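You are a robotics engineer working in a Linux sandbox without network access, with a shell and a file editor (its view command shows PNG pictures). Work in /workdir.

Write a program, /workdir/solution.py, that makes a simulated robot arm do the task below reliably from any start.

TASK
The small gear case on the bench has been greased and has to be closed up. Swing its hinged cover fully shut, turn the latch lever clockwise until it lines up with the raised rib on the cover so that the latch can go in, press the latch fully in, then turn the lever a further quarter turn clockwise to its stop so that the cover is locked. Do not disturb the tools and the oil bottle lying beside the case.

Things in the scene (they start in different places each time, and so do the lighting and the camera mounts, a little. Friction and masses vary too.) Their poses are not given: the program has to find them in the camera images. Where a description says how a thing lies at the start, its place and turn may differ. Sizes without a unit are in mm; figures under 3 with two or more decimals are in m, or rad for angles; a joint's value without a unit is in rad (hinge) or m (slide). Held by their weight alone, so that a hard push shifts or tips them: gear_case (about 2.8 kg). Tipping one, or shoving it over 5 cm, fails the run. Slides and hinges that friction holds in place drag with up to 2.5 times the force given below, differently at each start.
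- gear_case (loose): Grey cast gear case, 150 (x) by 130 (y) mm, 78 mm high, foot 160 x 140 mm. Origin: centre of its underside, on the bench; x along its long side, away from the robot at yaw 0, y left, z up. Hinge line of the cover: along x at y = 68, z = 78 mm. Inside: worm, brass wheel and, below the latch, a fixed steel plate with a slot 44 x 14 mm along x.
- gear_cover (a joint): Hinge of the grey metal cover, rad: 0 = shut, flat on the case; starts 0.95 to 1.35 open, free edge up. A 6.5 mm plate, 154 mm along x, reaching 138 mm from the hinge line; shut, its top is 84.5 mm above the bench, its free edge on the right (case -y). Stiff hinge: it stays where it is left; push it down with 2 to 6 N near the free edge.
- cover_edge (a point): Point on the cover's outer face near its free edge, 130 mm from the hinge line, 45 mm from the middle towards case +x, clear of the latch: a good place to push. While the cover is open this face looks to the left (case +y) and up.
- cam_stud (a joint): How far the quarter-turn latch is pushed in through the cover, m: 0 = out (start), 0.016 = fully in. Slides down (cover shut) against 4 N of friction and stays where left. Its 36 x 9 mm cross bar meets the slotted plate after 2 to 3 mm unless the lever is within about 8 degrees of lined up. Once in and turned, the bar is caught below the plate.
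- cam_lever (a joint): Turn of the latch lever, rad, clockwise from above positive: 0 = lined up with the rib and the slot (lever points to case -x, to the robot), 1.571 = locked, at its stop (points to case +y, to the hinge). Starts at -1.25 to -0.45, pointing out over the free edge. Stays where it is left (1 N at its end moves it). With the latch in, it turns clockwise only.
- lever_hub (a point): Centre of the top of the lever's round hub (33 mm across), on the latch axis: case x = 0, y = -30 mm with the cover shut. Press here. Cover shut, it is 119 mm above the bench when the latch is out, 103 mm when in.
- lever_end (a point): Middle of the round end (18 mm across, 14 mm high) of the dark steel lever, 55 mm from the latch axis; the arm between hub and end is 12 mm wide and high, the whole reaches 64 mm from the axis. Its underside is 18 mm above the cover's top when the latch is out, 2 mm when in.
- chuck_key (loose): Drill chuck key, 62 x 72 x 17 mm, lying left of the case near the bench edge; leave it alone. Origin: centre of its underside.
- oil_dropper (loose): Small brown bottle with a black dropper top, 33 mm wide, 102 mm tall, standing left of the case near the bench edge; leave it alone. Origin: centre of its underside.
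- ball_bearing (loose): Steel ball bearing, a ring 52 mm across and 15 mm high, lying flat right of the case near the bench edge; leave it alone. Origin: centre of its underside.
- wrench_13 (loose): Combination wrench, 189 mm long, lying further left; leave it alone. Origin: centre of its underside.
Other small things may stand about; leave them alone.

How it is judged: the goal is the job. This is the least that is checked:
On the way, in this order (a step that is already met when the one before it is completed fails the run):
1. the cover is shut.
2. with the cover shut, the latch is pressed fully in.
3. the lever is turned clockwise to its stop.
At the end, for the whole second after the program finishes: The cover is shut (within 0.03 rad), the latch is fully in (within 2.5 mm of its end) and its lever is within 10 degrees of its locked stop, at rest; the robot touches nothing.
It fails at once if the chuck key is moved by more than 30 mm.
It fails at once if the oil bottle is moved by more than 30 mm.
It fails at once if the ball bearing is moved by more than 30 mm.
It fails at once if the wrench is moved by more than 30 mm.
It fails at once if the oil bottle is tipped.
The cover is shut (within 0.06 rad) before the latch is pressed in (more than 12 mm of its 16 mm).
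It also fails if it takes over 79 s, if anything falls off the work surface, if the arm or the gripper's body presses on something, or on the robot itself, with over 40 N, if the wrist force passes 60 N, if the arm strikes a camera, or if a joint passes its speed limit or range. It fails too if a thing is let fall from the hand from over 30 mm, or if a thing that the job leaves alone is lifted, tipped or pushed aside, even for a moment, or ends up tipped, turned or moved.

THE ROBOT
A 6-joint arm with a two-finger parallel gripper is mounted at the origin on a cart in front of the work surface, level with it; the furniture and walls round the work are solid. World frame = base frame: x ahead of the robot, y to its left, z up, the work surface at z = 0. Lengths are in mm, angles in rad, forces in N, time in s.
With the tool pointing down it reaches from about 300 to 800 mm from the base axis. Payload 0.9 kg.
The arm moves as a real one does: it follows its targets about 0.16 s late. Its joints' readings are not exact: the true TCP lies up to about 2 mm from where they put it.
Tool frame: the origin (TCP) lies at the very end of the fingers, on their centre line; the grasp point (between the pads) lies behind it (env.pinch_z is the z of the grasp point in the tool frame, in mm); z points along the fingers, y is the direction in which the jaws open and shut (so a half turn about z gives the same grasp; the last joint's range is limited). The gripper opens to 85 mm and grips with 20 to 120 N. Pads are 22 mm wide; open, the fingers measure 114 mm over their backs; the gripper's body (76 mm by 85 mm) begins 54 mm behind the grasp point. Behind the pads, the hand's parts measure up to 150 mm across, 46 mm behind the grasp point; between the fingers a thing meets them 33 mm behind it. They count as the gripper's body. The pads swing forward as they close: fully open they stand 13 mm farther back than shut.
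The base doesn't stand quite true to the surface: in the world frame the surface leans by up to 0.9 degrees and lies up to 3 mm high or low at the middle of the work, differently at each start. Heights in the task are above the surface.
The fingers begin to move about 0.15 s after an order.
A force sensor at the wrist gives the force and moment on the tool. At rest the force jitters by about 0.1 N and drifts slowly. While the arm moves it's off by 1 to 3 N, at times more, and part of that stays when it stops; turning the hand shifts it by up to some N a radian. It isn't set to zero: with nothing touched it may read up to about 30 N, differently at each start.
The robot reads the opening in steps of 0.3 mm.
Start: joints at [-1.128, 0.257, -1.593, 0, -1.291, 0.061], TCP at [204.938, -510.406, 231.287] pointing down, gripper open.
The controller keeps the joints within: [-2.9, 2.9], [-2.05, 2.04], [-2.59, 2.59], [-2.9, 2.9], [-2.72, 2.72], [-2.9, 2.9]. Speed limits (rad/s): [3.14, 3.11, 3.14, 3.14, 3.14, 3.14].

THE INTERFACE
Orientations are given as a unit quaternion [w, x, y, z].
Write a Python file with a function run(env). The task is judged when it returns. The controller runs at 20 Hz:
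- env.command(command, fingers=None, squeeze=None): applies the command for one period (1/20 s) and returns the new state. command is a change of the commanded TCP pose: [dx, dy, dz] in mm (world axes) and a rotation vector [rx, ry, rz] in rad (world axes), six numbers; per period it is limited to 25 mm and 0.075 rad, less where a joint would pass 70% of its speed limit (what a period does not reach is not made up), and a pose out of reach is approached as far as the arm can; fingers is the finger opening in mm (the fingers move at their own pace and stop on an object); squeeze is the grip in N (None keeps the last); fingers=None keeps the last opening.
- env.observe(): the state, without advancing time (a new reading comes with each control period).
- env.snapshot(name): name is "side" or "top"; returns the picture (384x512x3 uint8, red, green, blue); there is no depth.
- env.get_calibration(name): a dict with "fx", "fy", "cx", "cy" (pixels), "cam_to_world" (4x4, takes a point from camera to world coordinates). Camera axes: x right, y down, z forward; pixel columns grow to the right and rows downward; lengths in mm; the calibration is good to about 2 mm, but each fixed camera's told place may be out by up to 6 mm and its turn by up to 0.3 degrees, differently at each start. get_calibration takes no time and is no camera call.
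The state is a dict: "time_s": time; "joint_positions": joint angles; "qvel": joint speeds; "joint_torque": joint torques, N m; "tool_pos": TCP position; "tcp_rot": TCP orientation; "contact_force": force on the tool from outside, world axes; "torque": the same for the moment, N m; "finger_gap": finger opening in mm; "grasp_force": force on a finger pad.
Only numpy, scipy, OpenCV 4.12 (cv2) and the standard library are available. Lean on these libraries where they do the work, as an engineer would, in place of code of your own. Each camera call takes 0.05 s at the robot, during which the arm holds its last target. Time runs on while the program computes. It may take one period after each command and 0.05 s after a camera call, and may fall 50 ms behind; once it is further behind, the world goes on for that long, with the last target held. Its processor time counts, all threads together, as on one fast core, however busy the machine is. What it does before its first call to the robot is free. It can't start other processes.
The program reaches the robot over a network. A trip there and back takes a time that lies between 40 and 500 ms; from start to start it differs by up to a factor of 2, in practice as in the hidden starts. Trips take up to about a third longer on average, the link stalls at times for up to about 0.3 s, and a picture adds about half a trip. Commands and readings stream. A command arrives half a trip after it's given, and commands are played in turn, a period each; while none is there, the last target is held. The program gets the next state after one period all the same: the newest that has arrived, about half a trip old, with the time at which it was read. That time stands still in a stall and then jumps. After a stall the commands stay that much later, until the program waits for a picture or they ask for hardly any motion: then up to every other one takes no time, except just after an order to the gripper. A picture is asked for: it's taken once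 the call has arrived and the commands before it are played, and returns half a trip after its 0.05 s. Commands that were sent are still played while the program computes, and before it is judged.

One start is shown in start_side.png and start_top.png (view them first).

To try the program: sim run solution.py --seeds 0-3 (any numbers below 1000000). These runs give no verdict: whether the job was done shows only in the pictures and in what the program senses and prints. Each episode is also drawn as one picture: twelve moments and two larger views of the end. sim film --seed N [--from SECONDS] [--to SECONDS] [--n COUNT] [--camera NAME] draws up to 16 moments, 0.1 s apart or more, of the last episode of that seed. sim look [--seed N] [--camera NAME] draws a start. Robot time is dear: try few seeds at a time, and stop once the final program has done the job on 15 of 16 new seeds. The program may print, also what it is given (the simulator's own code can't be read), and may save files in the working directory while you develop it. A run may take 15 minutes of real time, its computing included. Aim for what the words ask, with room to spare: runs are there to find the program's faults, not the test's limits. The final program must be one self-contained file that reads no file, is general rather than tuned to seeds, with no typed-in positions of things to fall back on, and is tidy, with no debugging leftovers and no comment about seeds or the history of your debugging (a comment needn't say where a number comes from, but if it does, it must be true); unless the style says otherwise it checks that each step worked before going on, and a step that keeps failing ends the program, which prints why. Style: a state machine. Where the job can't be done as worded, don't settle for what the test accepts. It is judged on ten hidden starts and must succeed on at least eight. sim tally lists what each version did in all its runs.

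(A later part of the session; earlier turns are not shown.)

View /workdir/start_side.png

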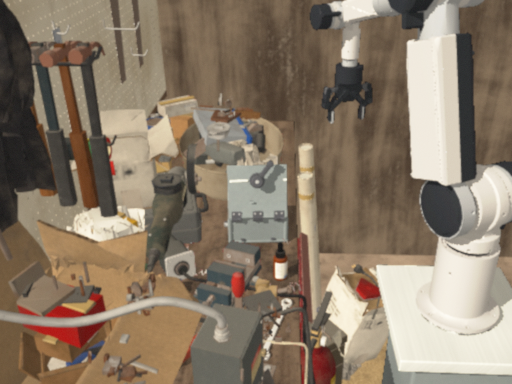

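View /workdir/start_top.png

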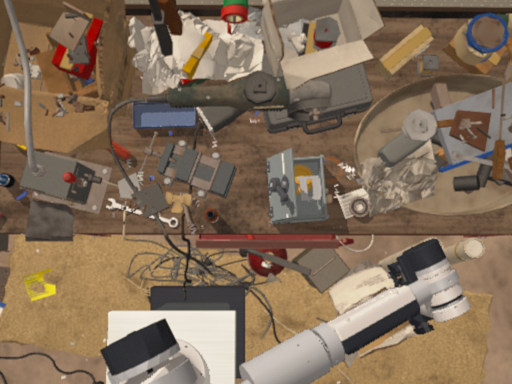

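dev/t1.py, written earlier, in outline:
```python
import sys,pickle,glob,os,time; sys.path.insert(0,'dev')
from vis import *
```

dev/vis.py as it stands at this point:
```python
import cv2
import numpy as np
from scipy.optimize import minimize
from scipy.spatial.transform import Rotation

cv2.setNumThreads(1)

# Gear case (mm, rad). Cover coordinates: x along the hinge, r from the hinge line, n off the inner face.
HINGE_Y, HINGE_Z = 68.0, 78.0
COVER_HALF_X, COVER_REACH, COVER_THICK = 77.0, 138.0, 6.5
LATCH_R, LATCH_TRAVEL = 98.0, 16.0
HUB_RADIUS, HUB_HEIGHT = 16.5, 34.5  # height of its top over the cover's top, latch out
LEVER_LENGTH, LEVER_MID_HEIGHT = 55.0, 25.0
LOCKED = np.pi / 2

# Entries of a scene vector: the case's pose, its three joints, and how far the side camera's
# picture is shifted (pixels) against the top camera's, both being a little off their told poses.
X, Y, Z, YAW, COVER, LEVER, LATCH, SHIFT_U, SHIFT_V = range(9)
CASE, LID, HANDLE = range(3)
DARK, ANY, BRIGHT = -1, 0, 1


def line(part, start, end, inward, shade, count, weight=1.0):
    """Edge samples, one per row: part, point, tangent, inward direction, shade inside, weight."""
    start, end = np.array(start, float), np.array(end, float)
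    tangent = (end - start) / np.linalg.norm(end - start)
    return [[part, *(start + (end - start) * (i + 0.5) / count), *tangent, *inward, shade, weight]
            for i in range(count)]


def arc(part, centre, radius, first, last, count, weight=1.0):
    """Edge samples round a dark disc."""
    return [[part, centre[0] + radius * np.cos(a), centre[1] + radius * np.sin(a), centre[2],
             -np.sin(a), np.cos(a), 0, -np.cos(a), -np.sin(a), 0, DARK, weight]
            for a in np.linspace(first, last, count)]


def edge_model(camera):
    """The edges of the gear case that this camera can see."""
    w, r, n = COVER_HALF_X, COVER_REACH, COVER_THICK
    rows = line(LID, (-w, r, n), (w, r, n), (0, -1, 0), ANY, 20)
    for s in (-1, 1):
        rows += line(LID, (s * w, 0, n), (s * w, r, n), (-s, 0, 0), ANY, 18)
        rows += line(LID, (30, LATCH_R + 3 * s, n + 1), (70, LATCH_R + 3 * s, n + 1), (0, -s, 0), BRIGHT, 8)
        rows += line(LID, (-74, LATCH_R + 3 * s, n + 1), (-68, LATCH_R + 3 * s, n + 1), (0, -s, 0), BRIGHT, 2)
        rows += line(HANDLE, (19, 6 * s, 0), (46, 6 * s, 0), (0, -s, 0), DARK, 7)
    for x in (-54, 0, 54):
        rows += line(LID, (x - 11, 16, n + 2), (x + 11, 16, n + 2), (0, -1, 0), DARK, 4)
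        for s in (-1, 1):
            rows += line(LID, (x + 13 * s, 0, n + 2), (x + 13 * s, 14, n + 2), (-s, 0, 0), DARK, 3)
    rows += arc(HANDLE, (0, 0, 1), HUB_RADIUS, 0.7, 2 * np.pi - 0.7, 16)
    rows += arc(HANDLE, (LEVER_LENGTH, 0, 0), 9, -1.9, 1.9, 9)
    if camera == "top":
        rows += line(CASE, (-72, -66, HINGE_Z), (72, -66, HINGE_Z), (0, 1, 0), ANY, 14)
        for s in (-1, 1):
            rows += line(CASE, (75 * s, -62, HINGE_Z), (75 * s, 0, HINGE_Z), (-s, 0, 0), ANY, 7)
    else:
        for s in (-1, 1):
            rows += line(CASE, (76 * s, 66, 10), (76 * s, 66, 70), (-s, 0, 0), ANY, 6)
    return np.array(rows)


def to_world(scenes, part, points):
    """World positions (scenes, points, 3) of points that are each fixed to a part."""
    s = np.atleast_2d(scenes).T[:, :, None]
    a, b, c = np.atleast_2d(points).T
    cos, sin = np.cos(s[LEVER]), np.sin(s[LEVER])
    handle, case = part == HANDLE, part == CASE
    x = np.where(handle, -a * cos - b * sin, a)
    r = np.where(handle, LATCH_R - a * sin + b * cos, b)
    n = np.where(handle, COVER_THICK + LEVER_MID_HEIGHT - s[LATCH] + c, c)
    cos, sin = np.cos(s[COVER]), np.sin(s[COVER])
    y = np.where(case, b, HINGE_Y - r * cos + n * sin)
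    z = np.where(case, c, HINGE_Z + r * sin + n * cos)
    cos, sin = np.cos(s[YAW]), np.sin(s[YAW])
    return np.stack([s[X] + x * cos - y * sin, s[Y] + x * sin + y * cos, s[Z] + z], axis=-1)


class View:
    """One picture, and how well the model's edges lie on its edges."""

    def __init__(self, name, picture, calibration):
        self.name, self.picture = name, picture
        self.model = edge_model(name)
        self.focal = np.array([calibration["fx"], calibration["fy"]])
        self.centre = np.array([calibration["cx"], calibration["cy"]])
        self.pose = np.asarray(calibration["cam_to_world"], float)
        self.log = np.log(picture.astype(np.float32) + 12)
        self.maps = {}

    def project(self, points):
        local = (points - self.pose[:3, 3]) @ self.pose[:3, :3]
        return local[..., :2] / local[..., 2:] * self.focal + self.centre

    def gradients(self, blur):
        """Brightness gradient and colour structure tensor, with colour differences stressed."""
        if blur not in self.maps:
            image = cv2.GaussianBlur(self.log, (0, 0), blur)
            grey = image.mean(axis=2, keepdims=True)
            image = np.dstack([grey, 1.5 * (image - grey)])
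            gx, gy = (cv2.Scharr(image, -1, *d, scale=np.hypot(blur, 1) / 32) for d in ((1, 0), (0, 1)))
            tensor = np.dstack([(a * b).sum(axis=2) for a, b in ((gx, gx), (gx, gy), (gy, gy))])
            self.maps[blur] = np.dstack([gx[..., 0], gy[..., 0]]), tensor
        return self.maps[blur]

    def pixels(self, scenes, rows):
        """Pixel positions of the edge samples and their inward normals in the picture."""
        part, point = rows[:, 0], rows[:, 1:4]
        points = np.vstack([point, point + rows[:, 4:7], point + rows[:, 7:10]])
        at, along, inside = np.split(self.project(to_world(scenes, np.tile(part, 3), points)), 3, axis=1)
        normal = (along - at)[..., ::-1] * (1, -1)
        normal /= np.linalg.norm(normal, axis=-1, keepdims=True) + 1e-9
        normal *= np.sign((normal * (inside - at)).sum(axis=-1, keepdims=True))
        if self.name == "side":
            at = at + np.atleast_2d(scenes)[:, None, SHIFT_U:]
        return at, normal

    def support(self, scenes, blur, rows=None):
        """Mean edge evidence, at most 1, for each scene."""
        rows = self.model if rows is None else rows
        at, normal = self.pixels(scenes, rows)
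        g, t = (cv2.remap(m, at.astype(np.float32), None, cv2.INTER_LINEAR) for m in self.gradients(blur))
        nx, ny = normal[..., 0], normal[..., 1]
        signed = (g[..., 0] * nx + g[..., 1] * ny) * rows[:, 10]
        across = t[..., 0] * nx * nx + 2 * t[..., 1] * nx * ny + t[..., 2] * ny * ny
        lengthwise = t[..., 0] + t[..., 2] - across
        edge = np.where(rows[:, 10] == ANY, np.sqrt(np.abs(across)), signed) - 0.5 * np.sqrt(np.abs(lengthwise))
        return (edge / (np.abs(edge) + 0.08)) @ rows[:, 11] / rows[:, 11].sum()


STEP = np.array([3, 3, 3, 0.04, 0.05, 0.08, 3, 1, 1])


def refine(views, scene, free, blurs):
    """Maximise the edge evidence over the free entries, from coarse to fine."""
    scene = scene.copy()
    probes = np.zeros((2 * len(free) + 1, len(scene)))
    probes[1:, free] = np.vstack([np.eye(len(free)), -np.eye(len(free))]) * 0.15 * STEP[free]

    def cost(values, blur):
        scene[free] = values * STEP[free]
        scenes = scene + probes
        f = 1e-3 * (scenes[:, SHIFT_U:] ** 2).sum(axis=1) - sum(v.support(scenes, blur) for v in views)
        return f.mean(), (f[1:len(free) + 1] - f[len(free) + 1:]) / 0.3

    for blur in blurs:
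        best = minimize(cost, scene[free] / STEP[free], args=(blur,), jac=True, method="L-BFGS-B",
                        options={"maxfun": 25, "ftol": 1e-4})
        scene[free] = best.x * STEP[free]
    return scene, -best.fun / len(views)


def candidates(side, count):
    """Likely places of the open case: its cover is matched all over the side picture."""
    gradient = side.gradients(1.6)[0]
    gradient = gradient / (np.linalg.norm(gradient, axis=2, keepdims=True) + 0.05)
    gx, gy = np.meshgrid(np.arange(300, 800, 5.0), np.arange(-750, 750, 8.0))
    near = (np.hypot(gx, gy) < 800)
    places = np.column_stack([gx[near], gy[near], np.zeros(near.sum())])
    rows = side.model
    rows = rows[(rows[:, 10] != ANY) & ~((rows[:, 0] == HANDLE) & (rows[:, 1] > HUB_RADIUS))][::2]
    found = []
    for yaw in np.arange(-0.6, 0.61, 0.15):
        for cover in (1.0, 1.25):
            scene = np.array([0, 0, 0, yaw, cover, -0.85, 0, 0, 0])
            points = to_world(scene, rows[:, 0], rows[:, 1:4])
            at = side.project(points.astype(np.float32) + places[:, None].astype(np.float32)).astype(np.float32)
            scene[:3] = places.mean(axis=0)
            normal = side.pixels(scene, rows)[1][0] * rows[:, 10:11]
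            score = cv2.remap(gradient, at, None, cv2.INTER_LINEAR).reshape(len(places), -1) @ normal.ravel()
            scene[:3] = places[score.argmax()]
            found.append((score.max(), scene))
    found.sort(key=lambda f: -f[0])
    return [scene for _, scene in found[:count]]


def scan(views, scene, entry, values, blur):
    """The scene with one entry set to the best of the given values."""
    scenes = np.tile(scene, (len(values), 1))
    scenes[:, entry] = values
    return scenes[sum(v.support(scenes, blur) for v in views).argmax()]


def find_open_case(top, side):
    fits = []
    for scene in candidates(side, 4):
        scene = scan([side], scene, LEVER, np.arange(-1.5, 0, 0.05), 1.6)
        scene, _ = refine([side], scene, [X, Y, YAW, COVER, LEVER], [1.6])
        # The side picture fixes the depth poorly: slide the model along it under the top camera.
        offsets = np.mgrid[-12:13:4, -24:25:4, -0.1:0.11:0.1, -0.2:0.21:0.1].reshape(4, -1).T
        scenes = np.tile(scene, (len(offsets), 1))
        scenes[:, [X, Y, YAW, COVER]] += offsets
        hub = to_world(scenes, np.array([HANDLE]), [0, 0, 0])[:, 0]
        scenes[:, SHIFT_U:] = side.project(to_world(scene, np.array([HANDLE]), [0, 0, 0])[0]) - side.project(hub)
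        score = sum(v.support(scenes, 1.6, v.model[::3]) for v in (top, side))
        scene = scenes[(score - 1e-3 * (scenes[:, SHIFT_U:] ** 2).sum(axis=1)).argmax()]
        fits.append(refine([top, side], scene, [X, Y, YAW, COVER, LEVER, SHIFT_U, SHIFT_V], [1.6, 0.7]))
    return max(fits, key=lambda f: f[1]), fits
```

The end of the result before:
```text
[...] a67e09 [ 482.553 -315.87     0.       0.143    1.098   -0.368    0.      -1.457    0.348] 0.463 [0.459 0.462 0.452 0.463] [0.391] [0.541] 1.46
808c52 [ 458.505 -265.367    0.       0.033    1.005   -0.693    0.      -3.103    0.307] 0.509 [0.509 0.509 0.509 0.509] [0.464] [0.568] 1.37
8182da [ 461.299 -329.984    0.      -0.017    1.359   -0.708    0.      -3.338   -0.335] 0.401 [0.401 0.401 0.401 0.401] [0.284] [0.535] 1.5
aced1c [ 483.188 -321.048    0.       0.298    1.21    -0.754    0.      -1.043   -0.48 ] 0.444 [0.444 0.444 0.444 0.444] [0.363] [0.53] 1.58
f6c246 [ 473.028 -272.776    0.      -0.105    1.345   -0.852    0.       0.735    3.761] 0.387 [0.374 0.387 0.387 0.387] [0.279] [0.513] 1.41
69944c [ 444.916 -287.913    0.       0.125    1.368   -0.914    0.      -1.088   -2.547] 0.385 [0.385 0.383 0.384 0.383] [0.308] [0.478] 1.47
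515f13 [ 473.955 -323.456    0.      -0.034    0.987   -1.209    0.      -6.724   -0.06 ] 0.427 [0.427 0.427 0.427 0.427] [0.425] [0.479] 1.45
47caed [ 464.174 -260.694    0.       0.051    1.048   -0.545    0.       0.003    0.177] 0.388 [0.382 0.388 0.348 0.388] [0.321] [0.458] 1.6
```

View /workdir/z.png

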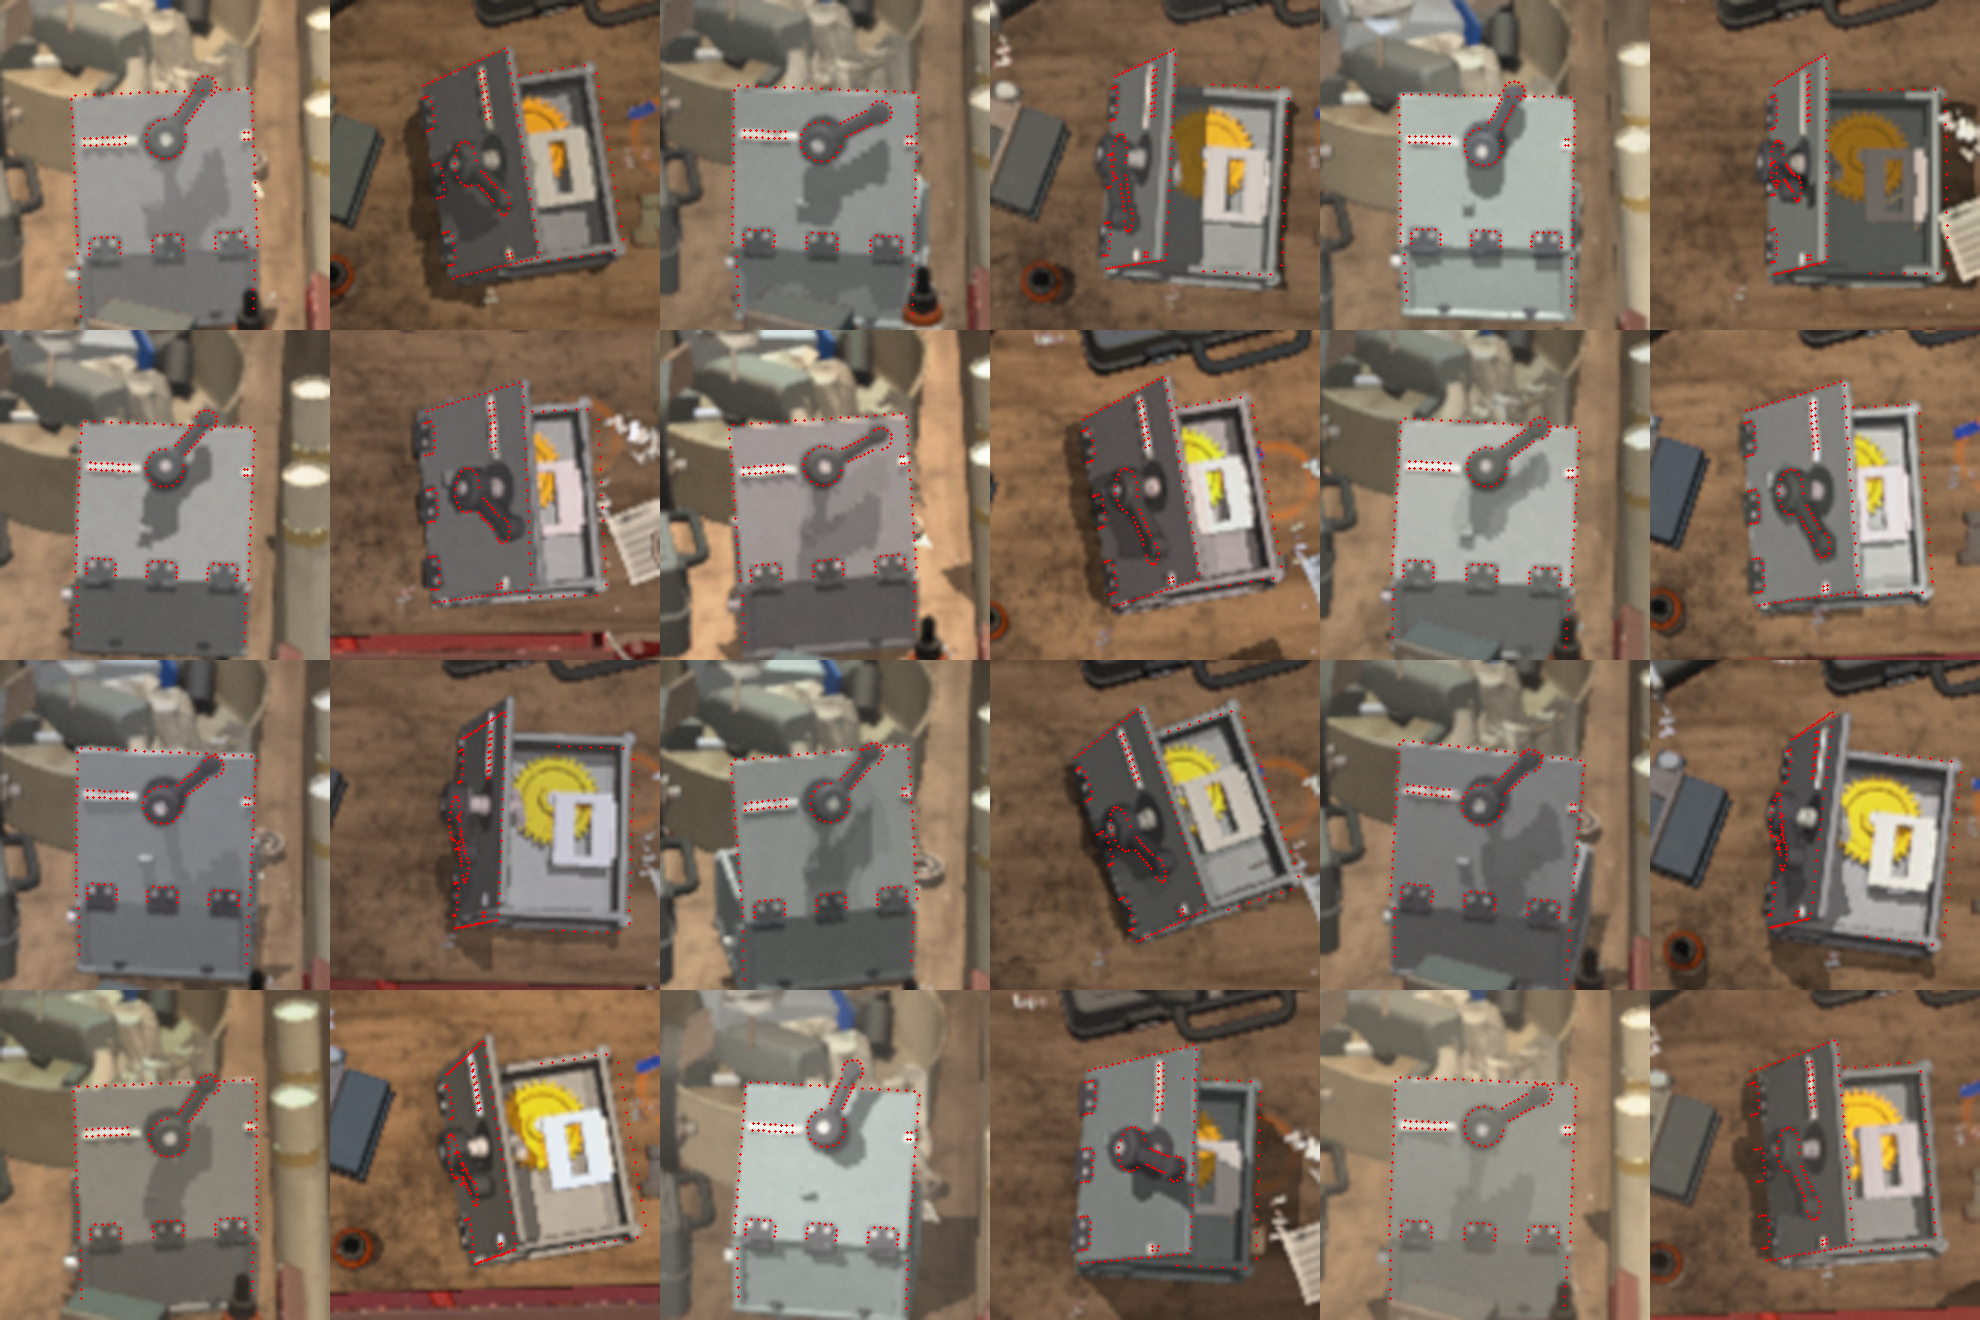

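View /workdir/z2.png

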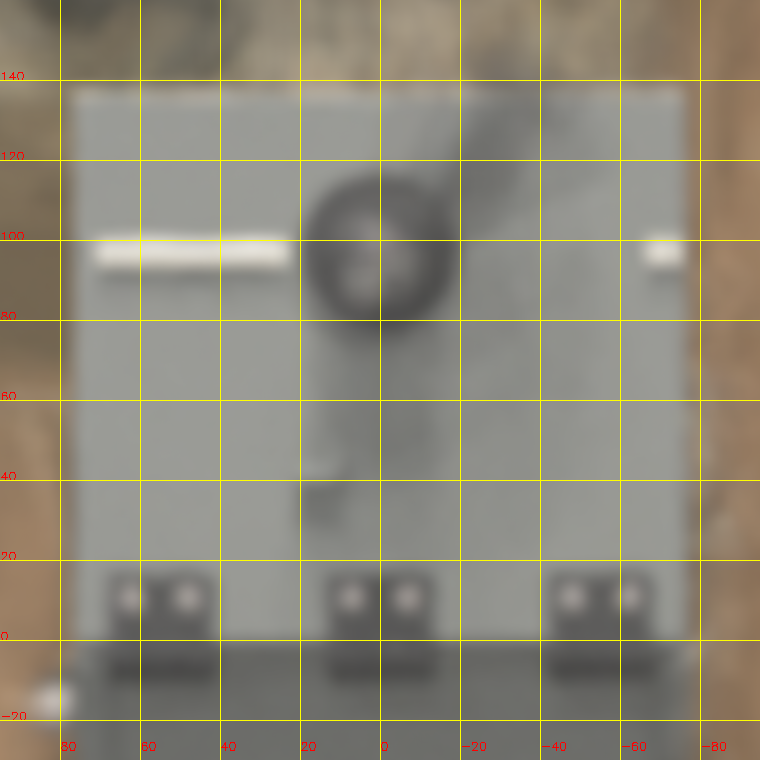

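```bash
cd /workdir; sed -i 's/(-72, -66, HINGE_Z), (72, -66, HINGE_Z)/(-72, -63, HINGE_Z), (72, -63, HINGE_Z)/' dev/vis.py
cat > dev/arm.py <<'E'

PERIOD = 0.05


class StepFailed(Exception):
    """A step did not have its effect."""


def heading(angle):
    return np.array([np.cos(angle), np.sin(angle), 0.0])


UP = np.array([0.0, 0.0, 1.0])


class Arm:
    """The arm with its tool pointing down. A pose is [x, y, z, heading of the tool's x axis]."""

    def __init__(self, env):
        self.env = env
        self.state = env.observe()
        self.fresh = True
        self.target = self.pose(near=0.0)

    def pose(self, near=None):
        near = self.target[3] if near is None else near
        axis = Rotation.from_quat(self.state["tcp_rot"], scalar_first=True).apply([1, 0, 0])
        turn = (np.arctan2(axis[1], axis[0]) - near + np.pi) % (2 * np.pi) - np.pi
        return np.append(self.state["tool_pos"], near + turn)

    def wrench(self):
        return np.append(self.state["contact_force"], self.state["torque"][2])

    def step(self, target=None, **gripper):
        target = self.target if target is None else np.array(target, float)
        change = target - self.target
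        before = self.state["time_s"]
        self.state = self.env.command([*change[:3], 0.0, 0.0, change[3]], **gripper)
        self.fresh = self.state["time_s"] > before
        self.target = target

    def rest(self, periods=5):
        """Wait until the arm has played its commands and stands still; the mean wrench then."""
        readings = []
        for count in range(60):
            self.step()
            if count < 4 or np.abs(self.state["qvel"]).max() > 0.02:
                readings = []
            elif self.fresh:
                readings.append(self.wrench())
                if len(readings) == periods:
                    break
        return np.mean(readings or [self.wrench()], axis=0)

    def follow(self, path, duration, limit=None):
        zero = self.wrench()
        count = int(np.ceil(duration / PERIOD))
        for i in range(1, count + 1):
            self.step(path(0.5 - 0.5 * np.cos(np.pi * i / count)))
            if limit and np.linalg.norm((self.wrench() - zero)[:3]) > limit:
                raise StepFailed("unexpected force")

    def move(self, goal, speed=220.0, turn_rate=0.85, limit=None):
        start, change = self.target, np.asarray(goal) - self.target
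        duration = max(0.4, np.linalg.norm(change[:3]) / speed, abs(change[3]) / turn_rate)
        self.follow(lambda s: start + s * change, duration, limit)
E
cat > dev/logenv.py <<'E'

import pickle, hashlib
class LogEnv:
    def __init__(s,env):
        s.e=env; s.log=[]; s.pics=[]; s.pinch_z=env.pinch_z; s.tag=''
        s.cal={n:env.get_calibration(n) for n in('top','side')}
        s.key=hashlib.md5(np.asarray(s.cal['top']['cam_to_world']).tobytes()).hexdigest()[:6]
    def observe(s): return s.e.observe()
    def get_calibration(s,n): return s.e.get_calibration(n)
    def snapshot(s,n):
        p=s.e.snapshot(n); s.pics.append((n,p,len(s.log))); return p
    def command(s,c,fingers=None,squeeze=None):
        st=s.e.command(c,fingers=fingers,squeeze=squeeze); s.log.append((list(c),fingers,st,s.tag)); return st
    def save(s):
        print('key',s.key); pickle.dump(dict(log=s.log,pics=s.pics,cal=s.cal),open('/workdir/data/run_%s.pkl'%s.key,'wb'))
E
cat > dev/exp.py <<'E'

def run(env):
    env=LogEnv(env)
    try: go(env)
    finally: env.save()
def look(env): return [View(n,env.snapshot(n),env.get_calibration(n)) for n in('top','side')]
def go(env):
    np.set_printoptions(precision=3,suppress=True,linewidth=150)
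    (sc,q),_=find_open_case(*look(env)); print(sc,q)
    arm=Arm(env); home=arm.target.copy()
    def tip(a,r):
        s=sc.copy(); s[COVER]=a
        return np.append(to_world(s,np.array([LID]),[50,r,COVER_THICK])[0,0],sc[YAW])
    a0=sc[COVER]+.3; p=tip(a0,126)
    arm.step(fingers=0,squeeze=40)
    arm.move(home+[0,0,60,0]); arm.move([p[0],p[1],290,p[3]]); arm.move(p,120); z=arm.rest()
    env.tag='arc'
    arm.follow(lambda s: tip(a0+(0.08-a0)*s,126-4*s),4.5,25)
    f0=arm.rest(); print('rest',f0-z); env.tag='down'
    for i in range(130):
        arm.step(arm.target-[0,0,.15*arm.fresh,0])
        if arm.wrench()[2]-z[2]>12: break
    print('down',arm.rest()-z,arm.pose(),arm.target); zt=arm.pose()[2]
    env.tag='away'
    arm.move(arm.target+[0,0,90,0],150); arm.step(fingers=70); arm.move(home)
    v=look(env); sc[COVER]=0; sc[Z]=zt-84.5
    sc,q=refine(v,sc,[X,Y,YAW,LEVER,SHIFT_U,SHIFT_V],[1.6,.7]); print(sc,q)
    hub=to_world(sc,np.array([HANDLE]),[0,0,0])[0,0]; psi=sc[YAW]-sc[LEVER]
    arm.move([hub[0],hub[1],zt+80,psi]); arm.move([hub[0],hub[1],zt+19,psi],50,limit=10); z=arm.rest(10)
    env.tag='close'; g=70
    while g>25:
        g-=.4; arm.step(fingers=g,squeeze=20)
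        if np.linalg.norm((arm.wrench()-z)[:2])>3: break
    w=arm.rest(15)-z; print('contact',w,arm.state['finger_gap'],'jaw',w[:3]@heading(psi+np.pi/2),'along',w[:3]@heading(psi))
    env.tag='slide'
    for k in range(2):
        arm.step(fingers=g+6); arm.rest(); arm.move(arm.target+np.append(3*heading(psi),0)); z=arm.rest(10); g+=6
        while g>25:
            g-=.4; arm.step(fingers=g,squeeze=20)
            if np.linalg.norm((arm.wrench()-z)[:2])>3: break
        w=arm.rest(15)-z; print('contact',w,arm.state['finger_gap'],'jaw',w[:3]@heading(psi+np.pi/2),'along',w[:3]@heading(psi))
E
cat dev/vis.py dev/arm.py dev/logenv.py dev/exp.py > dev/e1.py; sim run dev/e1.py --seeds 0-1
cat > dev/plot.py <<'E'
import sys,pickle,numpy as np,cv2
from scipy.spatial.transform import Rotation
def load(k):
    d=pickle.load(open('data/run_%s.pkl'%k,'rb')); L=d['log']
    g=lambda n:np.array([l[2][n] for l in L])
    ax=Rotation.from_quat(g('tcp_rot'),scalar_first=True).apply([1,0,0]); psi=np.unwrap(np.arctan2(ax[:,1],ax[:,0]))
    return d,L,g,psi
if __name__=='__main__':
    d,L,g,psi=load(sys.argv[1]); t=g('time_s'); a,b=(float(x) for x in sys.argv[2:4]) if len(sys.argv)>2 else (0,99)
    m=(t>=a)&(t<=b); F=g('contact_force'); F=F-F[m][0]; T=g('torque'); T=T-T[m][0]
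    cmd=np.cumsum([l[0] for l in L],0); P=g('tool_pos'); e=cmd[:,:3]+P[0]-P
    rows=[('F xyz',F),('Mz',T[:,2:]),('Mxy',T[:,:2]),('z',P[:,2:]),('cmd-pos',np.clip(e,-4,4)),('psi',psi[:,None]),('gap,grip',np.c_[g('finger_gap'),g('grasp_force')]),('qvel',np.clip(np.abs(g('qvel')).max(1)[:,None],0,.05))]
    W,H=1700,160; im=np.full((H*len(rows)+20,W+80,3),255,np.uint8); tt=t[m]; X=70+(tt-tt[0])/(tt[-1]-tt[0])*W
    for s in range(int(tt[0])+1,int(tt[-1])+1):
        x=int(np.interp(s,tt,X)); cv2.line(im,(x,0),(x,H*len(rows)),(230,230,230)); cv2.putText(im,str(s),(x-6,H*len(rows)+14),0,.4,(0,0,0))
    for i,(n,v) in enumerate(rows):
        v=v[m]; lo,hi=v.min(),v.max()+1e-6
        for k in np.linspace(lo,hi,5):
            y=int(i*H+H-10-(k-lo)/(hi-lo)*(H-20)); cv2.line(im,(70,y),(W+70,y),(230,230,230)); cv2.putText(im,'%.2f'%k,(2,y+4),0,.4,(0,0,0))
        for j in range(v.shape[1]):
            cv2.polylines(im,[np.c_[X,i*H+H-10-(v[:,j]-lo)/(hi-lo)*(H-20)].astype(np.int32)],False,[(0,0,220),(0,160,0),(220,0,0)][j],1,cv2.LINE_AA)
        cv2.putText(im,n,(80,i*H+22),0,.6,(0,0,0))
    cv2.imwrite('z.png',im)
E
python3 dev/plot.py f47eb9
```

View /workdir/z.png

```text
seed 0: ran (34.18 s, 1.05 s of it while the program computed)
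  peaks (forces smoothed over 0.04 s; joint_speed as a share of its limit): {'wrist_N': 16.29, 'joint_speed': 0.24}
  printed:
    [ 469.089 -268.175    0.      -0.046    1.244   -0.497    0.       2.228    2.543] 0.44869324874493555
    rest [ 1.239 -1.025  1.659  0.002]
    down [-4.541  1.426 15.803  0.006] [ 516.65  -323.951   85.96    -0.046] [ 516.574 -323.526   83.429   -0.046]
    [ 466.461 -265.675    1.46    -0.07     0.      -0.498    0.       1.687    3.649] 0.5458441870290263
    contact [-3.236  5.811  5.08  -0.017] 34.215999999999994 jaw 6.628910554173299 along -0.5378207028160052
    contact [-1.431  5.686  4.988 -0.058] 33.22899999999999 jaw 5.768533450266388 along 1.0529452869622375
    contact [-3.18   4.754  3.996 -0.04 ] 33.558 jaw 5.644678658335792 along -0.9252094383690603
    key 209dd9
seed 1: ran (34.02 s, 1.14 s of it while the program computed)
  peaks (forces smoothed over 0.04 s; joint_speed as a share of its limit): {'wrist_N': 15.7, 'joint_speed': 0.27}
  printed:
    [ 471.043 -270.833    0.       0.133    1.113   -0.895    0.      -1.357   -1.406] 0.4374229222948324
    rest [ 1.995 -2.698  3.659  0.011]
    down [-3.599 -0.768 14.982  0.001] [ 527.619 -317.01    83.315    0.134] [ 527.658 -316.804   81.179    0.133]
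    [ 470.408 -267.78    -1.185    0.133    0.      -0.709    0.      -1.076   -1.335] 0.46887496425686337
    contact [ 2.395 -5.958  4.508 -0.043] 44.08599999999999 jaw -5.755865205501966 along -2.846970655760478
    contact [ 3.587 -5.806 -2.485 -0.005] 44.415 jaw -6.542895051023449 along -1.9400759044778535
    contact [ 3.499 -6.307  0.351  0.01 ] 44.744 jaw -6.811348894910539 along -2.3716412716743815
    key f47eb9
seed 0 drawn, picture: /workdir/pics/film_14_0.png
seed 1 drawn, picture: /workdir/pics/film_14_1.png
2 run
```

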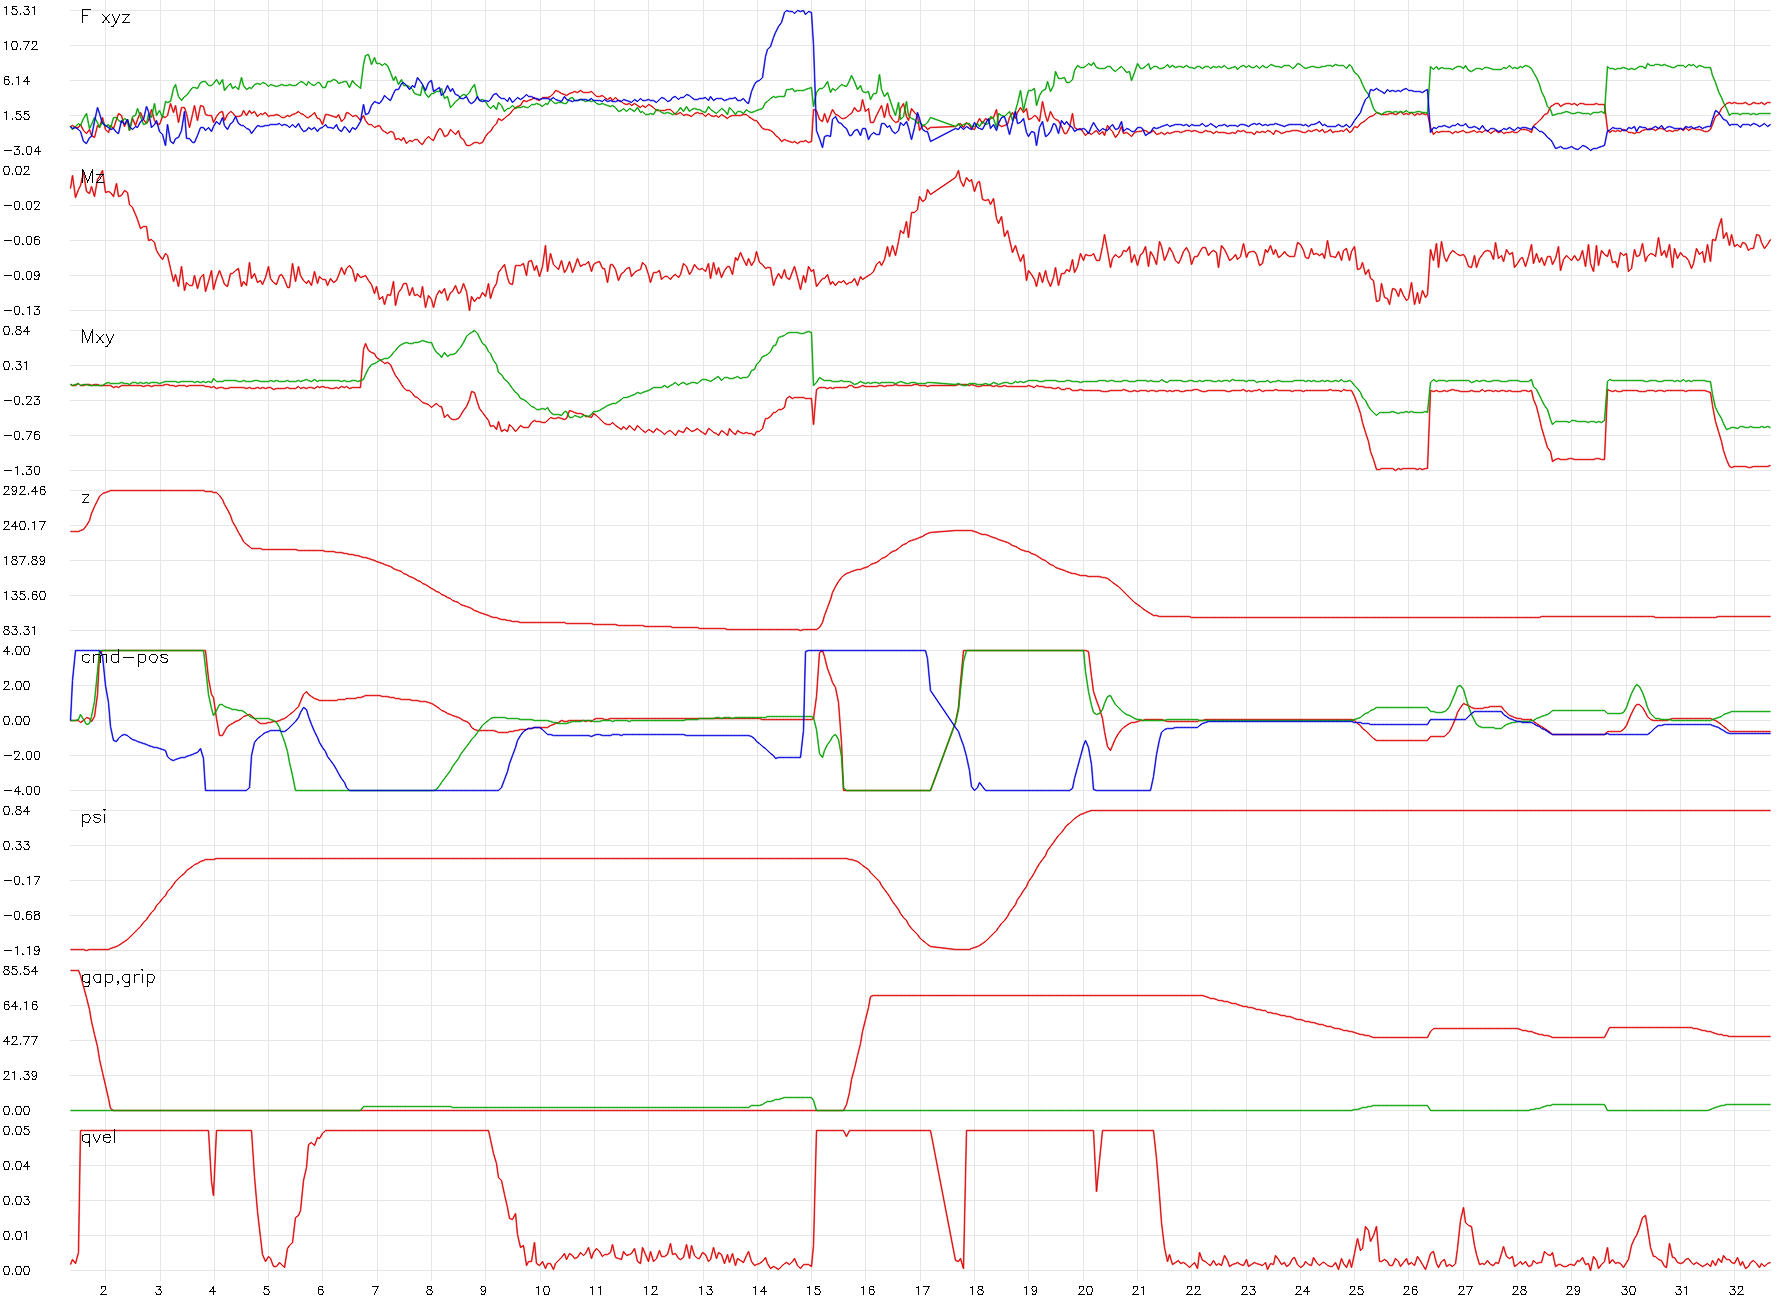

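```bash
cd /workdir; cat > dev/t2.py <<'E'
import sys,pickle; sys.path.insert(0,'dev')
from vis import *; from t1 import draw
T=[]
for k,sc in (('209dd9',[466.461,-265.675,1.46,-0.07,0,-0.498,0,1.687,3.649]),('f47eb9',[470.408,-267.78,-1.185,0.133,0,-0.709,0,-1.076,-1.335])):
    d=pickle.load(open('data/run_%s.pkl'%k,'rb')); sc=np.array(sc)
    T.append(np.hstack([draw(View(n,p,d['cal'][n]),sc,8,50) for n,p,_ in d['pics'][2:4]]))
cv2.imwrite('z.png',np.vstack(T))
E
python3 dev/t2.py
```

View /workdir/z.png

View /workdir/pics/film_14_1.png

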